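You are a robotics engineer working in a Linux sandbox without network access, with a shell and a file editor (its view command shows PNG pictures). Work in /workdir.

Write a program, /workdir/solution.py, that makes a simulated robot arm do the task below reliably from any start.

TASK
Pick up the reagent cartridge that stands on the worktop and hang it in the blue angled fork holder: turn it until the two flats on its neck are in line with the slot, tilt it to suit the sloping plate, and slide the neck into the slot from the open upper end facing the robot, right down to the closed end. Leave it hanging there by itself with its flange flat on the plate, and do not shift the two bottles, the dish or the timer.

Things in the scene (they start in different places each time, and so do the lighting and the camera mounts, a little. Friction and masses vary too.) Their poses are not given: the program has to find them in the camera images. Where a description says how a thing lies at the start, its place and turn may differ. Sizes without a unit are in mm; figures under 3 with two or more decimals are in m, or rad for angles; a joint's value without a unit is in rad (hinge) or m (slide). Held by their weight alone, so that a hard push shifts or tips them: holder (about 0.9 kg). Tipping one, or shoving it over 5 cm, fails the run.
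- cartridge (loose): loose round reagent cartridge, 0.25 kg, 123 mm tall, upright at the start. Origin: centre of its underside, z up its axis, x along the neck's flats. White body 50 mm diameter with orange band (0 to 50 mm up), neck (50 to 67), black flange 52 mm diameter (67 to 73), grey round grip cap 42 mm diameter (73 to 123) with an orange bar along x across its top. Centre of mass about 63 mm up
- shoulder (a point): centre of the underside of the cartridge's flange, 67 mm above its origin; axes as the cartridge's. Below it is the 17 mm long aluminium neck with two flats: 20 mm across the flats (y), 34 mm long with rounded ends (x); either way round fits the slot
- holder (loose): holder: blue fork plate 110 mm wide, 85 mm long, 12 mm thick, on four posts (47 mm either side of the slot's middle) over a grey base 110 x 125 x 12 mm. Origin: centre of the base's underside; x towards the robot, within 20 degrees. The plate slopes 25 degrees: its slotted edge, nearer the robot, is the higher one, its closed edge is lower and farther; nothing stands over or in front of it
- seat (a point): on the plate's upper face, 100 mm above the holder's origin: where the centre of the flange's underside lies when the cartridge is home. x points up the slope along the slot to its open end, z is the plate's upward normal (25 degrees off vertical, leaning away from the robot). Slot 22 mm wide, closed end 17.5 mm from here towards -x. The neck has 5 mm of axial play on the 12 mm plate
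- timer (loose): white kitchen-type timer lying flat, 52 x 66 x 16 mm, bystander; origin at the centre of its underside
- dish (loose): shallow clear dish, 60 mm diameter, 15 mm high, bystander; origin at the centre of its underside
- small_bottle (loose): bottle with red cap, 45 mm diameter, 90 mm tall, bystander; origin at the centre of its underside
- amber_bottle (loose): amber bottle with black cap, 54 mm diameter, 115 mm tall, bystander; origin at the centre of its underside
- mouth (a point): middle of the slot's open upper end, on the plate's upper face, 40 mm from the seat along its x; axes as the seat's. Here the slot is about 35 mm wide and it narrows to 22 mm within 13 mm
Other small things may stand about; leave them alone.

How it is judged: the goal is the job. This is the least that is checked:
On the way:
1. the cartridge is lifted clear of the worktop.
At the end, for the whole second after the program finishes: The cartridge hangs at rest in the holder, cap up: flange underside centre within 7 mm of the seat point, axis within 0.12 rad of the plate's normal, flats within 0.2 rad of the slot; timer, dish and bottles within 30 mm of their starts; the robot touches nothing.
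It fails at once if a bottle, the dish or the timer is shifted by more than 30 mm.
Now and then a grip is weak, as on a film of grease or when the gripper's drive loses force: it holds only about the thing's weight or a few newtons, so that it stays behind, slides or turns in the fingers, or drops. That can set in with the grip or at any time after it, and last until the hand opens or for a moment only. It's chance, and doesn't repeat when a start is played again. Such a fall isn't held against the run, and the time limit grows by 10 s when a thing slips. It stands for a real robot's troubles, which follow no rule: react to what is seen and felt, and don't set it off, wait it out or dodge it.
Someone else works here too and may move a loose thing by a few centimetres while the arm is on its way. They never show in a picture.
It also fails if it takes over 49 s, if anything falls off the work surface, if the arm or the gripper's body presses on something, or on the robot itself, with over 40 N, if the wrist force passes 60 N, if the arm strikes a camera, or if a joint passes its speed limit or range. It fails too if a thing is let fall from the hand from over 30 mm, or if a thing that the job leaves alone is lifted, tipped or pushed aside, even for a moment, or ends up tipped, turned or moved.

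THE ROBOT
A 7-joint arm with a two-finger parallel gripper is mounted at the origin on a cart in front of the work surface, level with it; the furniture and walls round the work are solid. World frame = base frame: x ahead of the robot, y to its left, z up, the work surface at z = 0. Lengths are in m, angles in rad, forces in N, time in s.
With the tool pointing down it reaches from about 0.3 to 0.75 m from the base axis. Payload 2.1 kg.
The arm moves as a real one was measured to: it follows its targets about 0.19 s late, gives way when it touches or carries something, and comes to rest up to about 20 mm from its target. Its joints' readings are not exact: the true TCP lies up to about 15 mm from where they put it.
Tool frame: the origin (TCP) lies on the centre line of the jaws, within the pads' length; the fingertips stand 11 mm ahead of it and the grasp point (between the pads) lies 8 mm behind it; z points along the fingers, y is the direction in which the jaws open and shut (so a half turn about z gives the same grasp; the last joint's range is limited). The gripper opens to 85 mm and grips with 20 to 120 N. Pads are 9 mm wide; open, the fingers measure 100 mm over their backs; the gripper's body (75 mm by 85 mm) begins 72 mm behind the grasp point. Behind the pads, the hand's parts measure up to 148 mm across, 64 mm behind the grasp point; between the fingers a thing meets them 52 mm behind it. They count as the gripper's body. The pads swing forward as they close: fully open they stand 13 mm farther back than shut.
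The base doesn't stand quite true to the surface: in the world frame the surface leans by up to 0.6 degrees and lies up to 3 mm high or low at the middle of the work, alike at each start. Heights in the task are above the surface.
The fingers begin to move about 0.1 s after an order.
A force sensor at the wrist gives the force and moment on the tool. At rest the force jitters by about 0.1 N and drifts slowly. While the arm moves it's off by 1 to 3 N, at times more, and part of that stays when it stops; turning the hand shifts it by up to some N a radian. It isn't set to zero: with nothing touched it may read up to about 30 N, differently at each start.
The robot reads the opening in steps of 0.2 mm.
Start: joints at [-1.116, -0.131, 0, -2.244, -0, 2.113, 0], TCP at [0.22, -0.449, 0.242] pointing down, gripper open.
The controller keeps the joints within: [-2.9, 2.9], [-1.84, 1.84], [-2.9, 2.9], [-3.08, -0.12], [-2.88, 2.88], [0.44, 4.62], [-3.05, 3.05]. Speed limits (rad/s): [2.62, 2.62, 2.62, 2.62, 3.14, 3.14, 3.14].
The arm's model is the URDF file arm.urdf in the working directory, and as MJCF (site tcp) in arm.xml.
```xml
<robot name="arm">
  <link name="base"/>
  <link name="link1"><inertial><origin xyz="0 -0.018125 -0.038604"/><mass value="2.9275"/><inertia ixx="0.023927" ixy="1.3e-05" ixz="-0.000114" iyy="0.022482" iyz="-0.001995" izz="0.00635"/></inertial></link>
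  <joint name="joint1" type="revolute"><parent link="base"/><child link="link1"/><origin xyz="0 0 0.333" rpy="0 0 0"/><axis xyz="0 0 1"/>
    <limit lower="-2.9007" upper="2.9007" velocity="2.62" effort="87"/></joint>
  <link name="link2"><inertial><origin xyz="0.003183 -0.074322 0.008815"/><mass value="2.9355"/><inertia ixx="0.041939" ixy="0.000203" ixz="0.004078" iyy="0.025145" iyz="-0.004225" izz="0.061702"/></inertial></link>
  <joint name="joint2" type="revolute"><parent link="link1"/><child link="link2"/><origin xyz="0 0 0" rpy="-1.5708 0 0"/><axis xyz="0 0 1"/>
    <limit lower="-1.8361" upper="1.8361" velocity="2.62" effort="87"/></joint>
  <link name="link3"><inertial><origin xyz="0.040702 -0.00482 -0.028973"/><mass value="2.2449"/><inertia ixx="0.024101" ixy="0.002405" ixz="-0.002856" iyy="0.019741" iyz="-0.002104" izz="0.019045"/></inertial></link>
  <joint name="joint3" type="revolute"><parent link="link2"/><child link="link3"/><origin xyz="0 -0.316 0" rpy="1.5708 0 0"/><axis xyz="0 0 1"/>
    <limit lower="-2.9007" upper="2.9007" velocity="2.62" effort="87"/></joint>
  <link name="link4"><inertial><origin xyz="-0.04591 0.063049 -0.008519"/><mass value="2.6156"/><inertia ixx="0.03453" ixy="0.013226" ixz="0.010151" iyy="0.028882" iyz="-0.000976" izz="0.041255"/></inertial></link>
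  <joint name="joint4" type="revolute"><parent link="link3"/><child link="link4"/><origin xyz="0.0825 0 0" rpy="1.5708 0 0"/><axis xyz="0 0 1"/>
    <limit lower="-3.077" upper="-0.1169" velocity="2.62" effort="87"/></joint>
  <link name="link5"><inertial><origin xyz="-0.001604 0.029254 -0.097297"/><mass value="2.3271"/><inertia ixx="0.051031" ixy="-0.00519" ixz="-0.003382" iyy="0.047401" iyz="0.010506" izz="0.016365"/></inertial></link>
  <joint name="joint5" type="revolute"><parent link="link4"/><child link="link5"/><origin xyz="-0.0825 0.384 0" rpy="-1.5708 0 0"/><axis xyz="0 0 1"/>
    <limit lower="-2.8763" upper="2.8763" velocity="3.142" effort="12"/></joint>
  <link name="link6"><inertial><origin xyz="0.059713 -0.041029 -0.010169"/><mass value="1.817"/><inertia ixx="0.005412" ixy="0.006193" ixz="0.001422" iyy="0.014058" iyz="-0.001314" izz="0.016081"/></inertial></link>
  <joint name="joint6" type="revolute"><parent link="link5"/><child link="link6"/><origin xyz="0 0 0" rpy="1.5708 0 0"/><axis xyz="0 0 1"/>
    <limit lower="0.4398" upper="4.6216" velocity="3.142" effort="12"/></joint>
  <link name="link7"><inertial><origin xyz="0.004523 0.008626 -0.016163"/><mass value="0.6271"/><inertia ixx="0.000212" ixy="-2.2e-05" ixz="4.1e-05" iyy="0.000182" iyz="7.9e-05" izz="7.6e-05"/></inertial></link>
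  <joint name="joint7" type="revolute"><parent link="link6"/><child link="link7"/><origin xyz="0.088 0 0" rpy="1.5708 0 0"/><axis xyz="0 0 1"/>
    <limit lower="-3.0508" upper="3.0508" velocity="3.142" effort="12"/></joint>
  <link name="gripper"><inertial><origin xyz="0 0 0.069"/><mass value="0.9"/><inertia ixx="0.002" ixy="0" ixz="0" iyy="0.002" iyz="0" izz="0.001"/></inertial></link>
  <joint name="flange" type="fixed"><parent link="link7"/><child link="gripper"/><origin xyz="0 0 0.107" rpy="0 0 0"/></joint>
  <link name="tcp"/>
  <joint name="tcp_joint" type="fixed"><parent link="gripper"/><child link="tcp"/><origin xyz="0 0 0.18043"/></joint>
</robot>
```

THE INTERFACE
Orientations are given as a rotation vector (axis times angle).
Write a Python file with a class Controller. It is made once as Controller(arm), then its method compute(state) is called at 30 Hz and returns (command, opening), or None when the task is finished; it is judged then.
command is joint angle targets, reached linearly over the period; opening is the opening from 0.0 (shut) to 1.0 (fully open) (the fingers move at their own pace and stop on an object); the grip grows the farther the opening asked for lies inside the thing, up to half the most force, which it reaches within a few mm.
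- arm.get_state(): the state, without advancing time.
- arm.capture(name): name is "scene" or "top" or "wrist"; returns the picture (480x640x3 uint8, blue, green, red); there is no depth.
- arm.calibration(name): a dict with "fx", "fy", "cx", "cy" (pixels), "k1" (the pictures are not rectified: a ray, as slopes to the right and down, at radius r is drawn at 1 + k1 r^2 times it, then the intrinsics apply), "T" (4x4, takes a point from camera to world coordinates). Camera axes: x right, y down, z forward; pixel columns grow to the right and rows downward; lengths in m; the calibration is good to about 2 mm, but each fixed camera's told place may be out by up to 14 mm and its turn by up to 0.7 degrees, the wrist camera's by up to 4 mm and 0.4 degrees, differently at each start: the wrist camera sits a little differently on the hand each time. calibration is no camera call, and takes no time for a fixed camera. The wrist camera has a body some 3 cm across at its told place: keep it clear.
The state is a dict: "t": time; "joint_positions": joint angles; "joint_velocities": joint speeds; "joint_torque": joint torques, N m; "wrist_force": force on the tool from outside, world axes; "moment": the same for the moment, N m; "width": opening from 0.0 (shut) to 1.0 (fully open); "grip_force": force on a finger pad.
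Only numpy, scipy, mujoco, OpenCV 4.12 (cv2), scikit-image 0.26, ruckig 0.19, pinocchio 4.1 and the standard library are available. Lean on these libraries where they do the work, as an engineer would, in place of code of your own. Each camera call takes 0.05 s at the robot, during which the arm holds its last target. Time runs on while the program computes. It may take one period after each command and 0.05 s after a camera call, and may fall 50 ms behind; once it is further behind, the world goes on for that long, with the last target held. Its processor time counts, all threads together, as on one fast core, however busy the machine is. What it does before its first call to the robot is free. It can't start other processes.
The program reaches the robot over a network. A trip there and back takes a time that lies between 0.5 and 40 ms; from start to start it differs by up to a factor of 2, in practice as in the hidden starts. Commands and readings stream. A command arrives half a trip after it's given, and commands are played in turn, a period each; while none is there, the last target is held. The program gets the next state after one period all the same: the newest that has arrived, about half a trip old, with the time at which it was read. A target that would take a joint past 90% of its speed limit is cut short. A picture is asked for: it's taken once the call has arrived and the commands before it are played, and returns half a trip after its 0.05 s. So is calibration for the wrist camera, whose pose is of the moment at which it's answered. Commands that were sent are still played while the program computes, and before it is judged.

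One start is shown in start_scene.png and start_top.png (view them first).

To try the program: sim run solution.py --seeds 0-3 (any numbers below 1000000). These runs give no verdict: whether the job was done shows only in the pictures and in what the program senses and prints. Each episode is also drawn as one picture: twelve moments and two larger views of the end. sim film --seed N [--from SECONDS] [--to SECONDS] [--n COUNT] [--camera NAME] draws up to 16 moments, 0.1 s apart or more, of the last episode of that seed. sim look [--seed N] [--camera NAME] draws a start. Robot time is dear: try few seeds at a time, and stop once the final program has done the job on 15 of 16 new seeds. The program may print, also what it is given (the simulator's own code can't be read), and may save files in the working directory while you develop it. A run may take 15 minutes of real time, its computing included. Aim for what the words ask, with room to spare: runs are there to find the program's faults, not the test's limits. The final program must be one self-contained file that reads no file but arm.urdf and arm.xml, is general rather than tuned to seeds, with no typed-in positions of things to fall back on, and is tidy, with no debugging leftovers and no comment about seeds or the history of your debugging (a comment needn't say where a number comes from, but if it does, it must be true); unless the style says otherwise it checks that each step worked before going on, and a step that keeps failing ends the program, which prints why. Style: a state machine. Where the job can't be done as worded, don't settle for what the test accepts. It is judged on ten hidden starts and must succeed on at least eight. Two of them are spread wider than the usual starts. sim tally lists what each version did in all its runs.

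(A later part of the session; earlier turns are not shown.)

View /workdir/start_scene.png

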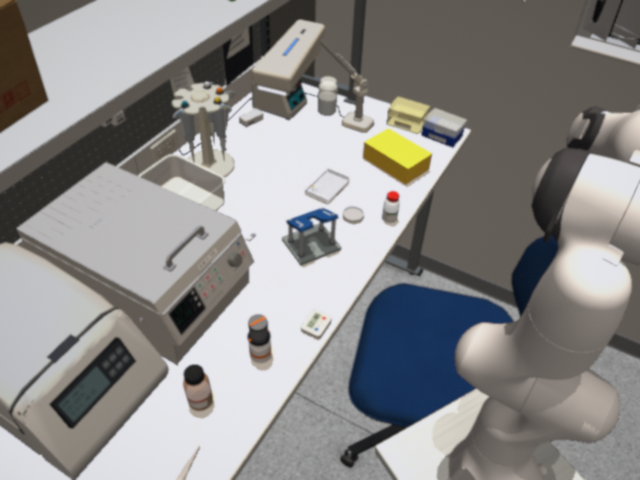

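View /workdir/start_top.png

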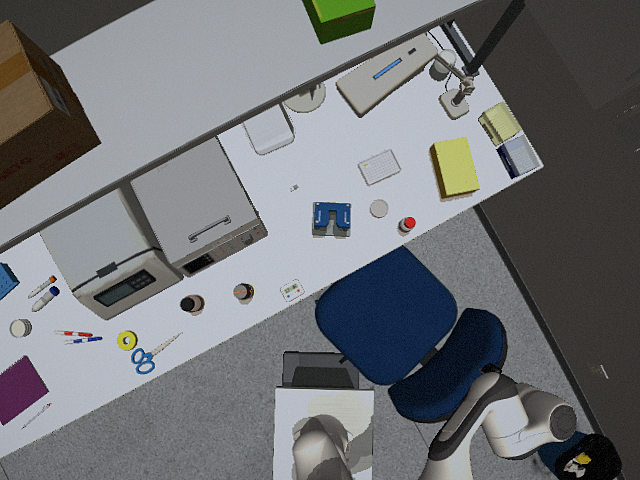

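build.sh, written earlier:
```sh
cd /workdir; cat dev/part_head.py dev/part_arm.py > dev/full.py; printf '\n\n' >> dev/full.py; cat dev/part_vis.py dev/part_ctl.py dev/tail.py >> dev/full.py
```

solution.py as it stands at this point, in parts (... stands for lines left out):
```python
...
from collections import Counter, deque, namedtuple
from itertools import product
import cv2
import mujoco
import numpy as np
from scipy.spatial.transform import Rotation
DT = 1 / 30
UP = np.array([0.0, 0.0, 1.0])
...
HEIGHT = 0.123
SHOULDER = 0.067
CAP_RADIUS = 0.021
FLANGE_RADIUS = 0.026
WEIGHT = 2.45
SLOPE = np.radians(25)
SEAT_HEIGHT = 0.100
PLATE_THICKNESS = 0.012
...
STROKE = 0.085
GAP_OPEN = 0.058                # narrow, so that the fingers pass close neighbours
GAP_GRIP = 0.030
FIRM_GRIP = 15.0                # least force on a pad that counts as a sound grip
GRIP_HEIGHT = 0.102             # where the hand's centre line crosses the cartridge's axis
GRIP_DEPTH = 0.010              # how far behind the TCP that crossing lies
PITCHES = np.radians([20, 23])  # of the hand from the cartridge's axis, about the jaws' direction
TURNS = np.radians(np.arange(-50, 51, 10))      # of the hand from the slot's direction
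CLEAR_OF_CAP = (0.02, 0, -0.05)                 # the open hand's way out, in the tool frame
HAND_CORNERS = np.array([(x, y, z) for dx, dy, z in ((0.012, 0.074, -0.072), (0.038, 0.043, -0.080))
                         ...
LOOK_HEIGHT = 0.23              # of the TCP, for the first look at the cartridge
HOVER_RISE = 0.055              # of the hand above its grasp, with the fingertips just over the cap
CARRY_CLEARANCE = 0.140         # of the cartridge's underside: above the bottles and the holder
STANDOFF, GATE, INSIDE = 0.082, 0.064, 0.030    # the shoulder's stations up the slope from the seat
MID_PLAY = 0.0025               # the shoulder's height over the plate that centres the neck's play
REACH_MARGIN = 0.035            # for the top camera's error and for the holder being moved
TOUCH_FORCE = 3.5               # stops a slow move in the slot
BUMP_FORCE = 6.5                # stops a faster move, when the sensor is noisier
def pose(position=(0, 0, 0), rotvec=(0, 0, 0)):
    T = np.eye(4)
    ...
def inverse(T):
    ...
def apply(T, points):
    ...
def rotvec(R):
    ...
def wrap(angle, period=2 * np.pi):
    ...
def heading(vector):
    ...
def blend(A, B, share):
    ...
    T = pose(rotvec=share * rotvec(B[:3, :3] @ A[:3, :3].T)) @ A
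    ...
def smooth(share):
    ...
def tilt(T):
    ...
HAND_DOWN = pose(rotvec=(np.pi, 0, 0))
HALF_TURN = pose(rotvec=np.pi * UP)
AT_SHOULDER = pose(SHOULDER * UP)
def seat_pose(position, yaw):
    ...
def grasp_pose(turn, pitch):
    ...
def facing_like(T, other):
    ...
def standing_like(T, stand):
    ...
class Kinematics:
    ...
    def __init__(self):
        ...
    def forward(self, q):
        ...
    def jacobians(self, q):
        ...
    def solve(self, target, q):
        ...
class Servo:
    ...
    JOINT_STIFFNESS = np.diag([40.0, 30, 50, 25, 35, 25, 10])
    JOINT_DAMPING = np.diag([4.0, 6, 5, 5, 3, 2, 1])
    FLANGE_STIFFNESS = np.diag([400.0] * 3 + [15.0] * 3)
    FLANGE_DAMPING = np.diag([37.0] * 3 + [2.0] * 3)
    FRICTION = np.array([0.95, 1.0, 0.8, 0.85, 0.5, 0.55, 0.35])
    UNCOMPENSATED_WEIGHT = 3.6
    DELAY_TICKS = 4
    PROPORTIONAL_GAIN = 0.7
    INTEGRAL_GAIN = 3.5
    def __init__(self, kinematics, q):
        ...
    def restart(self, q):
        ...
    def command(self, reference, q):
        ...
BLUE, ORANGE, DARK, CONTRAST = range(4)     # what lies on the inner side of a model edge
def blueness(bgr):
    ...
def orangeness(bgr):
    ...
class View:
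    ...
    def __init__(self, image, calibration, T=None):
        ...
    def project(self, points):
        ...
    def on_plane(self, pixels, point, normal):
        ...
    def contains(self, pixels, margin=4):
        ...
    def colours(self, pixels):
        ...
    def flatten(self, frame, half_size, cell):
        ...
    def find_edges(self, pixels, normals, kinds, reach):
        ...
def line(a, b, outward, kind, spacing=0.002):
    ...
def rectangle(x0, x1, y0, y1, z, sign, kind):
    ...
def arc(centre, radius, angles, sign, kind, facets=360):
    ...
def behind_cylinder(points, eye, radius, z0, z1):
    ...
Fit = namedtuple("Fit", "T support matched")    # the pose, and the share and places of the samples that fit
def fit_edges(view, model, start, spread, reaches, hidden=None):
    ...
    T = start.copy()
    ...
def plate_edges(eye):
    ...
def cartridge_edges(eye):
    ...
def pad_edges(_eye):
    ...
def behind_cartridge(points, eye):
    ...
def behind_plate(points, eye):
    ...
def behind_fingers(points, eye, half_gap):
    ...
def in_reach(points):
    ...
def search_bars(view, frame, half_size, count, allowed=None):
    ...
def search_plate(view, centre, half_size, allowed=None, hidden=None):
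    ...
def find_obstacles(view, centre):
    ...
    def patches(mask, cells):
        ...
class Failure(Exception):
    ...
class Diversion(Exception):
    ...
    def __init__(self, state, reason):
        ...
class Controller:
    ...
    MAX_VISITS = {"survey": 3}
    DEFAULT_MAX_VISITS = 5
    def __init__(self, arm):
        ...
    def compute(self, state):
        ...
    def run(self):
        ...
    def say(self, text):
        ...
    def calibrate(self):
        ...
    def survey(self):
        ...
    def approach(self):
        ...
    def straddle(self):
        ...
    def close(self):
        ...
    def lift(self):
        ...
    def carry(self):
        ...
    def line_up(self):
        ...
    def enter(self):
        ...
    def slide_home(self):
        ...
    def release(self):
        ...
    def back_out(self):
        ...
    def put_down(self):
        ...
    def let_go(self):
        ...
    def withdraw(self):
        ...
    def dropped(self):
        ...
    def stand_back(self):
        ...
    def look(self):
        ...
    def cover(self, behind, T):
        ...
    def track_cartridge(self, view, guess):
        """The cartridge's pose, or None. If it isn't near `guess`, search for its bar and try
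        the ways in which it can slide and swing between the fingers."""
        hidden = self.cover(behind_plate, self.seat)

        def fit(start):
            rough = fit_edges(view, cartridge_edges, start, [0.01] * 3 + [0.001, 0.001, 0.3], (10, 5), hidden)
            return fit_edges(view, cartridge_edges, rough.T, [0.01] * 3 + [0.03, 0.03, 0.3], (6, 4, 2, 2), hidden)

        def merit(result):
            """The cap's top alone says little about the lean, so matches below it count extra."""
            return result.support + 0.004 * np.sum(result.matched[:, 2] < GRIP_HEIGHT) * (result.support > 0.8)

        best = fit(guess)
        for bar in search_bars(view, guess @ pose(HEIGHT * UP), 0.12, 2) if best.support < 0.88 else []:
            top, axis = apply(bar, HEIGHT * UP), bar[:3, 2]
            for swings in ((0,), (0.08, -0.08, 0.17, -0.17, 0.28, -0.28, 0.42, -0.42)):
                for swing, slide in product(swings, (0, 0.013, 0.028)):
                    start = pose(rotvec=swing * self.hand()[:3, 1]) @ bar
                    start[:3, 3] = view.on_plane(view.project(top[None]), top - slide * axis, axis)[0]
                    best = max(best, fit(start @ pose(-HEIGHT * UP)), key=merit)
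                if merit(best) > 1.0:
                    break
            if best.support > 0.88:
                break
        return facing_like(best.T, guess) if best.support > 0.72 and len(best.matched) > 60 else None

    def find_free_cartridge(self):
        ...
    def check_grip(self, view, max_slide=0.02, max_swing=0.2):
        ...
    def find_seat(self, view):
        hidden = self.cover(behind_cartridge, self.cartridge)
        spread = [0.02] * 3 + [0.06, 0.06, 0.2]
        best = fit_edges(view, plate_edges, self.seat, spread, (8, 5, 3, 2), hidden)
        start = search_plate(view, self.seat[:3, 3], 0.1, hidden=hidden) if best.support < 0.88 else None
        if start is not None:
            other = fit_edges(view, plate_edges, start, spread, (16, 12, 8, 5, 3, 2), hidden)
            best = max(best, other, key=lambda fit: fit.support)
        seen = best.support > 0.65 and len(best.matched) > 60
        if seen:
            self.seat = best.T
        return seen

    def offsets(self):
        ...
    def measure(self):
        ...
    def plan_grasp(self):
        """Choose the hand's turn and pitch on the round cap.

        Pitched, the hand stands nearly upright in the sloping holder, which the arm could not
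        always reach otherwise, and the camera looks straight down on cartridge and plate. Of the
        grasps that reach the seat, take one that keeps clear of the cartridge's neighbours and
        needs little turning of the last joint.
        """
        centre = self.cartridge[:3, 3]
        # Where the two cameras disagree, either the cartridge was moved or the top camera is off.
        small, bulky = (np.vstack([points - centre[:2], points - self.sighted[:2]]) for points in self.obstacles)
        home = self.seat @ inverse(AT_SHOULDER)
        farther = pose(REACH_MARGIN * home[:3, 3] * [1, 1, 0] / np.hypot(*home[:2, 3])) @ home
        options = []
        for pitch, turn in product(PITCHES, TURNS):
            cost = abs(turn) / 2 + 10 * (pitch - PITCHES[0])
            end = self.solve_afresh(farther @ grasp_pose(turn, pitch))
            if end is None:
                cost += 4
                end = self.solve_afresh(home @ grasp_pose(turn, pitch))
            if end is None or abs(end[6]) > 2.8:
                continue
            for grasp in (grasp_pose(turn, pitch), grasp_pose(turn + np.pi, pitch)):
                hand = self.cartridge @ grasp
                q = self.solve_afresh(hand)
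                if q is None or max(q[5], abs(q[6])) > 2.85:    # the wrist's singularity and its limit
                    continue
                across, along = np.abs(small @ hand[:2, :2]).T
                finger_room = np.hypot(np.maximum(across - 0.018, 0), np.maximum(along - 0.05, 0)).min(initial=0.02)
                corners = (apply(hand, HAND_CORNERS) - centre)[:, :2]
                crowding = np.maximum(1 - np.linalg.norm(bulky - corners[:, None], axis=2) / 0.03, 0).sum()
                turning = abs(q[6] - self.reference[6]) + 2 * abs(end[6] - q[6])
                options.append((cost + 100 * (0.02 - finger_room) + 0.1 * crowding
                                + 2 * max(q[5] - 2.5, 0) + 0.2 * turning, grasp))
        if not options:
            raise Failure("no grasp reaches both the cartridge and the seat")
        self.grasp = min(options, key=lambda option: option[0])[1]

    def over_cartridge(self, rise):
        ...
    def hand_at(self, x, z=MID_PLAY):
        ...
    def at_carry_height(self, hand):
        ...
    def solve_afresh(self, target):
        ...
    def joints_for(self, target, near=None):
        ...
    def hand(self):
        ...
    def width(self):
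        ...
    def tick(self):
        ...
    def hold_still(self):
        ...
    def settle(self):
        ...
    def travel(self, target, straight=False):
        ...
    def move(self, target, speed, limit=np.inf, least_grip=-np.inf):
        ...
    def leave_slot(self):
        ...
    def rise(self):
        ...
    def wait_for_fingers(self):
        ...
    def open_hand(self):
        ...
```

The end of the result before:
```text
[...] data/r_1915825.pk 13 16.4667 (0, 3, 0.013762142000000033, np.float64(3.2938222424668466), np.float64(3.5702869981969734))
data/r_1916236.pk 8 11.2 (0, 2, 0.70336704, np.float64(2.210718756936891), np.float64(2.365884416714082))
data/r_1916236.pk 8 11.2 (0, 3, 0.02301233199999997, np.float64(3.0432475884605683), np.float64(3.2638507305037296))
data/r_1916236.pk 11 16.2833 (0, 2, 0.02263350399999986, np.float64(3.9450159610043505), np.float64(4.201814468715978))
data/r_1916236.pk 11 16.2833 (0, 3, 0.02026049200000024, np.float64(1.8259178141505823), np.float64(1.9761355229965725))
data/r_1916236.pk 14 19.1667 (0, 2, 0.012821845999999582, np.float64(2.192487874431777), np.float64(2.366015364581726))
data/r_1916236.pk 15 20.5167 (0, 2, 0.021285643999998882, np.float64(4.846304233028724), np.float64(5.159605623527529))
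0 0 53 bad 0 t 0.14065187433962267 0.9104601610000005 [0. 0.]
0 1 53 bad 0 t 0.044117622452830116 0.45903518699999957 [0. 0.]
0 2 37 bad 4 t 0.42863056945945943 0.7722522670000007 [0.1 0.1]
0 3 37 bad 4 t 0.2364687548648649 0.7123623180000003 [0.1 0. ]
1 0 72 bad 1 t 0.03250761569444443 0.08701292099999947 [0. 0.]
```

```bash
cd /workdir; python - <<'E'
exec(open('dev/sub.py').read())
sub('solution.py',
(("        def merit(result):","        return facing_like(best.T"),'''        def low_matches(result):
            return np.sum(result.matched[:, 2] < GRIP_HEIGHT) if result.support > 0.8 else 0

        def merit(result):
            """The cap's top alone says little about the lean, so matches below it count extra."""
            return result.support + 0.004 * low_matches(result)

        def slipped(T, swing, slide):
            """T swung about the jaws' direction and slid, with the cap's top left where it is in the picture."""
            top, axis = apply(T, HEIGHT * UP), T[:3, 2]
            moved = pose(rotvec=swing * self.hand()[:3, 1]) @ T
            moved[:3, 3] = view.on_plane(view.project(top[None]), top - slide * axis, axis)[0]
            return moved @ pose(-HEIGHT * UP)

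        best = fit(guess)
        for bar in search_bars(view, guess @ pose(HEIGHT * UP), 0.12, 2) if best.support < 0.88 else []:
            for swings in ((0,), (0.08, -0.08, 0.17, -0.17, 0.28, -0.28, 0.42, -0.42)):
                if best.support < 0.88 or low_matches(best) < 15:
                    tries = [fit(slipped(bar, swing, slide)) for swing, slide in product(swings, (0, 0.013, 0.028))]
                    best = max([best] + tries, key=merit)
            if best.support > 0.88:
                break
        if low_matches(best) < 15:
            best = max([best] + [fit(slipped(best.T, swing, 0)) for swing in (0.04, -0.04, 0.09, -0.09)], key=merit)
'''),
(("        start = search_plate(view, self.seat","        seen = best.support"),'''        if best.support < 0.88:
            starts = [self.seat, search_plate(view, self.seat[:3, 3], 0.1, hidden=hidden)]
            tries = [fit_edges(view, plate_edges, T, spread, (16, 12, 8, 5, 3, 2), hidden) for T in starts if T is not None]
            best = max([best] + tries, key=lambda fit: fit.support)
'''),
("10 * (pitch - PITCHES[0])","25 * (pitch - PITCHES[0])"))
E
OMP_NUM_THREADS=1 python dev/t1.py 19; sh dev/build.sh; sim run dev/full.py --seeds 100-107
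```

```text
0 0 53 bad 0 t 0.1311907726415094 0.9269675949999998 [0. 0.]
0 1 53 bad 0 t 0.04699013575471696 0.6579292949999997 [0. 0.]
0 2 37 bad 0 t 0.48597256364864855 0.7630762879999997 [0.1 0.1]
0 3 37 bad 0 t 0.2607943084864865 0.7430633430000002 [0.1 0. ]
1 0 72 bad 0 t 0.04623829115277773 0.1413941750000003 [0. 0.]
seed 100: ran (23.95 s, 0.59 s of it while the program computed)
  peaks (forces smoothed over 0.04 s; joint_speed as a share of its limit): {'wrist_N': 3.36, 'joint_speed': 0.59}
  printed:
      0.0 s  calibrate
      0.1 s  survey
      0.6 s  approach
      4.8 s  straddle
      6.8 s  close
      7.5 s  lift
     10.0 s  carry
     12.6 s  line_up
     15.1 s  enter
     17.8 s  slide_home
     20.6 s  release
     22.6 s  flange at (-0.4, -0.1, 0.2) mm from the seat, lean 0.002 rad, twist -0.004 rad
     22.6 s  done: the cartridge hangs in the holder
    LOG 1954619
seed 101: ran (33.02 s, 3.72 s of it while the program computed)
  peaks (forces smoothed over 0.04 s; joint_speed as a share of its limit): {'wrist_N': 3.4, 'joint_speed': 0.65}
  printed:
      0.0 s  calibrate
      0.1 s  survey
      0.8 s  approach
      5.9 s  straddle
      8.9 s  close
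      9.6 s  lift
     12.5 s  carry
     17.1 s  line_up
     20.1 s  enter
     24.1 s  slide_home
     27.5 s  not home yet
     27.5 s  slide_home
     28.8 s  not home yet
     28.8 s  slide_home
     29.7 s  not home yet
     29.7 s  slide_home
     30.6 s  not home yet
     30.6 s  slide_home
     31.6 s  not home yet
     31.6 s  giving up: too many tries at 'slide_home'
    LOG 1956295
seed 102: ran (25.06 s, 0.64 s of it while the program computed)
  peaks (forces smoothed over 0.04 s; joint_speed as a share of its limit): {'wrist_N': 4.16, 'joint_speed': 0.56}; upsets: ['cartridge was moved 26 mm at 2.2 s']
  printed:
      0.0 s  calibrate
      0.1 s  survey
      0.6 s  approach
      4.7 s  straddle
      7.7 s  close
      8.4 s  lift
     11.2 s  carry
     13.2 s  line_up
     15.9 s  enter
     18.9 s  slide_home
     21.9 s  release
     23.7 s  flange at (-0.4, 0.1, 1.2) mm from the seat, lean 0.003 rad, twist 0.002 rad
     23.7 s  done: the cartridge hangs in the holder
    LOG 1954427
seed 103: ran (26.12 s, 1.49 s of it while the program computed)
  peaks (forces smoothed over 0.04 s; joint_speed as a share of its limit): {'wrist_N': 4.14, 'joint_speed': 0.6}; upsets: ['cartridge was moved 18 mm at 2.0 s']
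  printed:
      0.0 s  calibrate
      0.1 s  survey
      0.6 s  approach
      4.7 s  straddle
      6.0 s  close
      6.7 s  lift
      9.4 s  carry
     12.4 s  the holder is not where it was seen
     12.4 s  carry
     13.4 s  line_up
     16.0 s  enter
     18.7 s  slide_home
     21.6 s  not home yet
     21.6 s  slide_home
     22.8 s  release
     24.8 s  flange at (-0.4, 0.4, 0.0) mm from the seat, lean 0.009 rad, twist -0.002 rad
     24.8 s  done: the cartridge hangs in the holder
    LOG 1955373
seed 104: ran (25.36 s, 3.12 s of it while the program computed)
  peaks (forces smoothed over 0.04 s; joint_speed as a share of its limit): {'wrist_N': 4.4, 'joint_speed': 0.58}
  printed:
      0.0 s  calibrate
      0.1 s  survey
      0.7 s  approach
      4.7 s  straddle
      7.9 s  close
      9.1 s  lift
     12.1 s  carry
     14.5 s  line_up
     16.9 s  enter
     19.6 s  slide_home
     22.4 s  release
     24.1 s  flange at (-0.4, -0.6, 0.7) mm from the seat, lean 0.012 rad, twist -0.005 rad
     24.1 s  done: the cartridge hangs in the holder
    LOG 1959653
seed 105: ran (23.33 s, 0.85 s of it while the program computed)
  peaks (forces smoothed over 0.04 s; joint_speed as a share of its limit): {'wrist_N': 3.41, 'joint_speed': 0.56}; upsets: ['cartridge was moved 29 mm at 3.7 s']
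  printed:
      0.0 s  calibrate
      0.2 s  survey
      0.7 s  approach
      4.5 s  straddle
      7.2 s  close
      7.9 s  lift
     10.5 s  carry
     12.4 s  line_up
     14.8 s  enter
     17.4 s  slide_home
     20.2 s  release
     21.9 s  flange at (-0.2, -0.4, 0.1) mm from the seat, lean 0.005 rad, twist -0.002 rad
     21.9 s  done: the cartridge hangs in the holder
    LOG 1959456
seed 106: ran (32.64 s, 3.35 s of it while the program computed)
  peaks (forces smoothed over 0.04 s; joint_speed as a share of its limit): {'wrist_N': 11.51, 'joint_speed': 0.65}
  printed:
      0.0 s  calibrate
      0.1 s  survey
      0.6 s  approach
      6.0 s  straddle
      7.3 s  close
      8.1 s  lift
     10.7 s  carry
     14.8 s  line_up
     17.5 s  enter
     20.7 s  slide_home
     24.2 s  not home yet
     24.2 s  slide_home
     26.3 s  not home yet
     26.3 s  slide_home
     28.0 s  not home yet
     28.0 s  slide_home
     29.7 s  not home yet
     29.7 s  slide_home
     31.2 s  not home yet
     31.2 s  giving up: too many tries at 'slide_home'
    LOG 1962647
seed 107: ran (26.4 s, 0.59 s of it while the program computed)
  peaks (forces smoothed over 0.04 s; joint_speed as a share of its limit): {'wrist_N': 3.3, 'joint_speed': 0.54}
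  printed:
      0.0 s  calibrate
      0.1 s  survey
      0.6 s  approach
      5.2 s  straddle
      7.7 s  close
      8.4 s  lift
     11.2 s  carry
     13.7 s  line_up
     17.0 s  enter
     20.1 s  slide_home
     23.1 s  release
     25.0 s  flange at (-0.3, 0.4, -0.3) mm from the seat, lean 0.002 rad, twist -0.003 rad
     25.0 s  done: the cartridge hangs in the holder
    LOG 1961815
seed 100 drawn, picture: /workdir/pics/film_19_100.png
seed 101 drawn, picture: /workdir/pics/film_19_101.png
seed 102 drawn, picture: /workdir/pics/film_19_102.png
seed 103 drawn, picture: /workdir/pics/film_19_103.png
seed 104 drawn, picture: /workdir/pics/film_19_104.png
seed 105 drawn, picture: /workdir/pics/film_19_105.png
seed 106 drawn, picture: /workdir/pics/film_19_106.png
seed 107 drawn, picture: /workdir/pics/film_19_107.png
8 run
```

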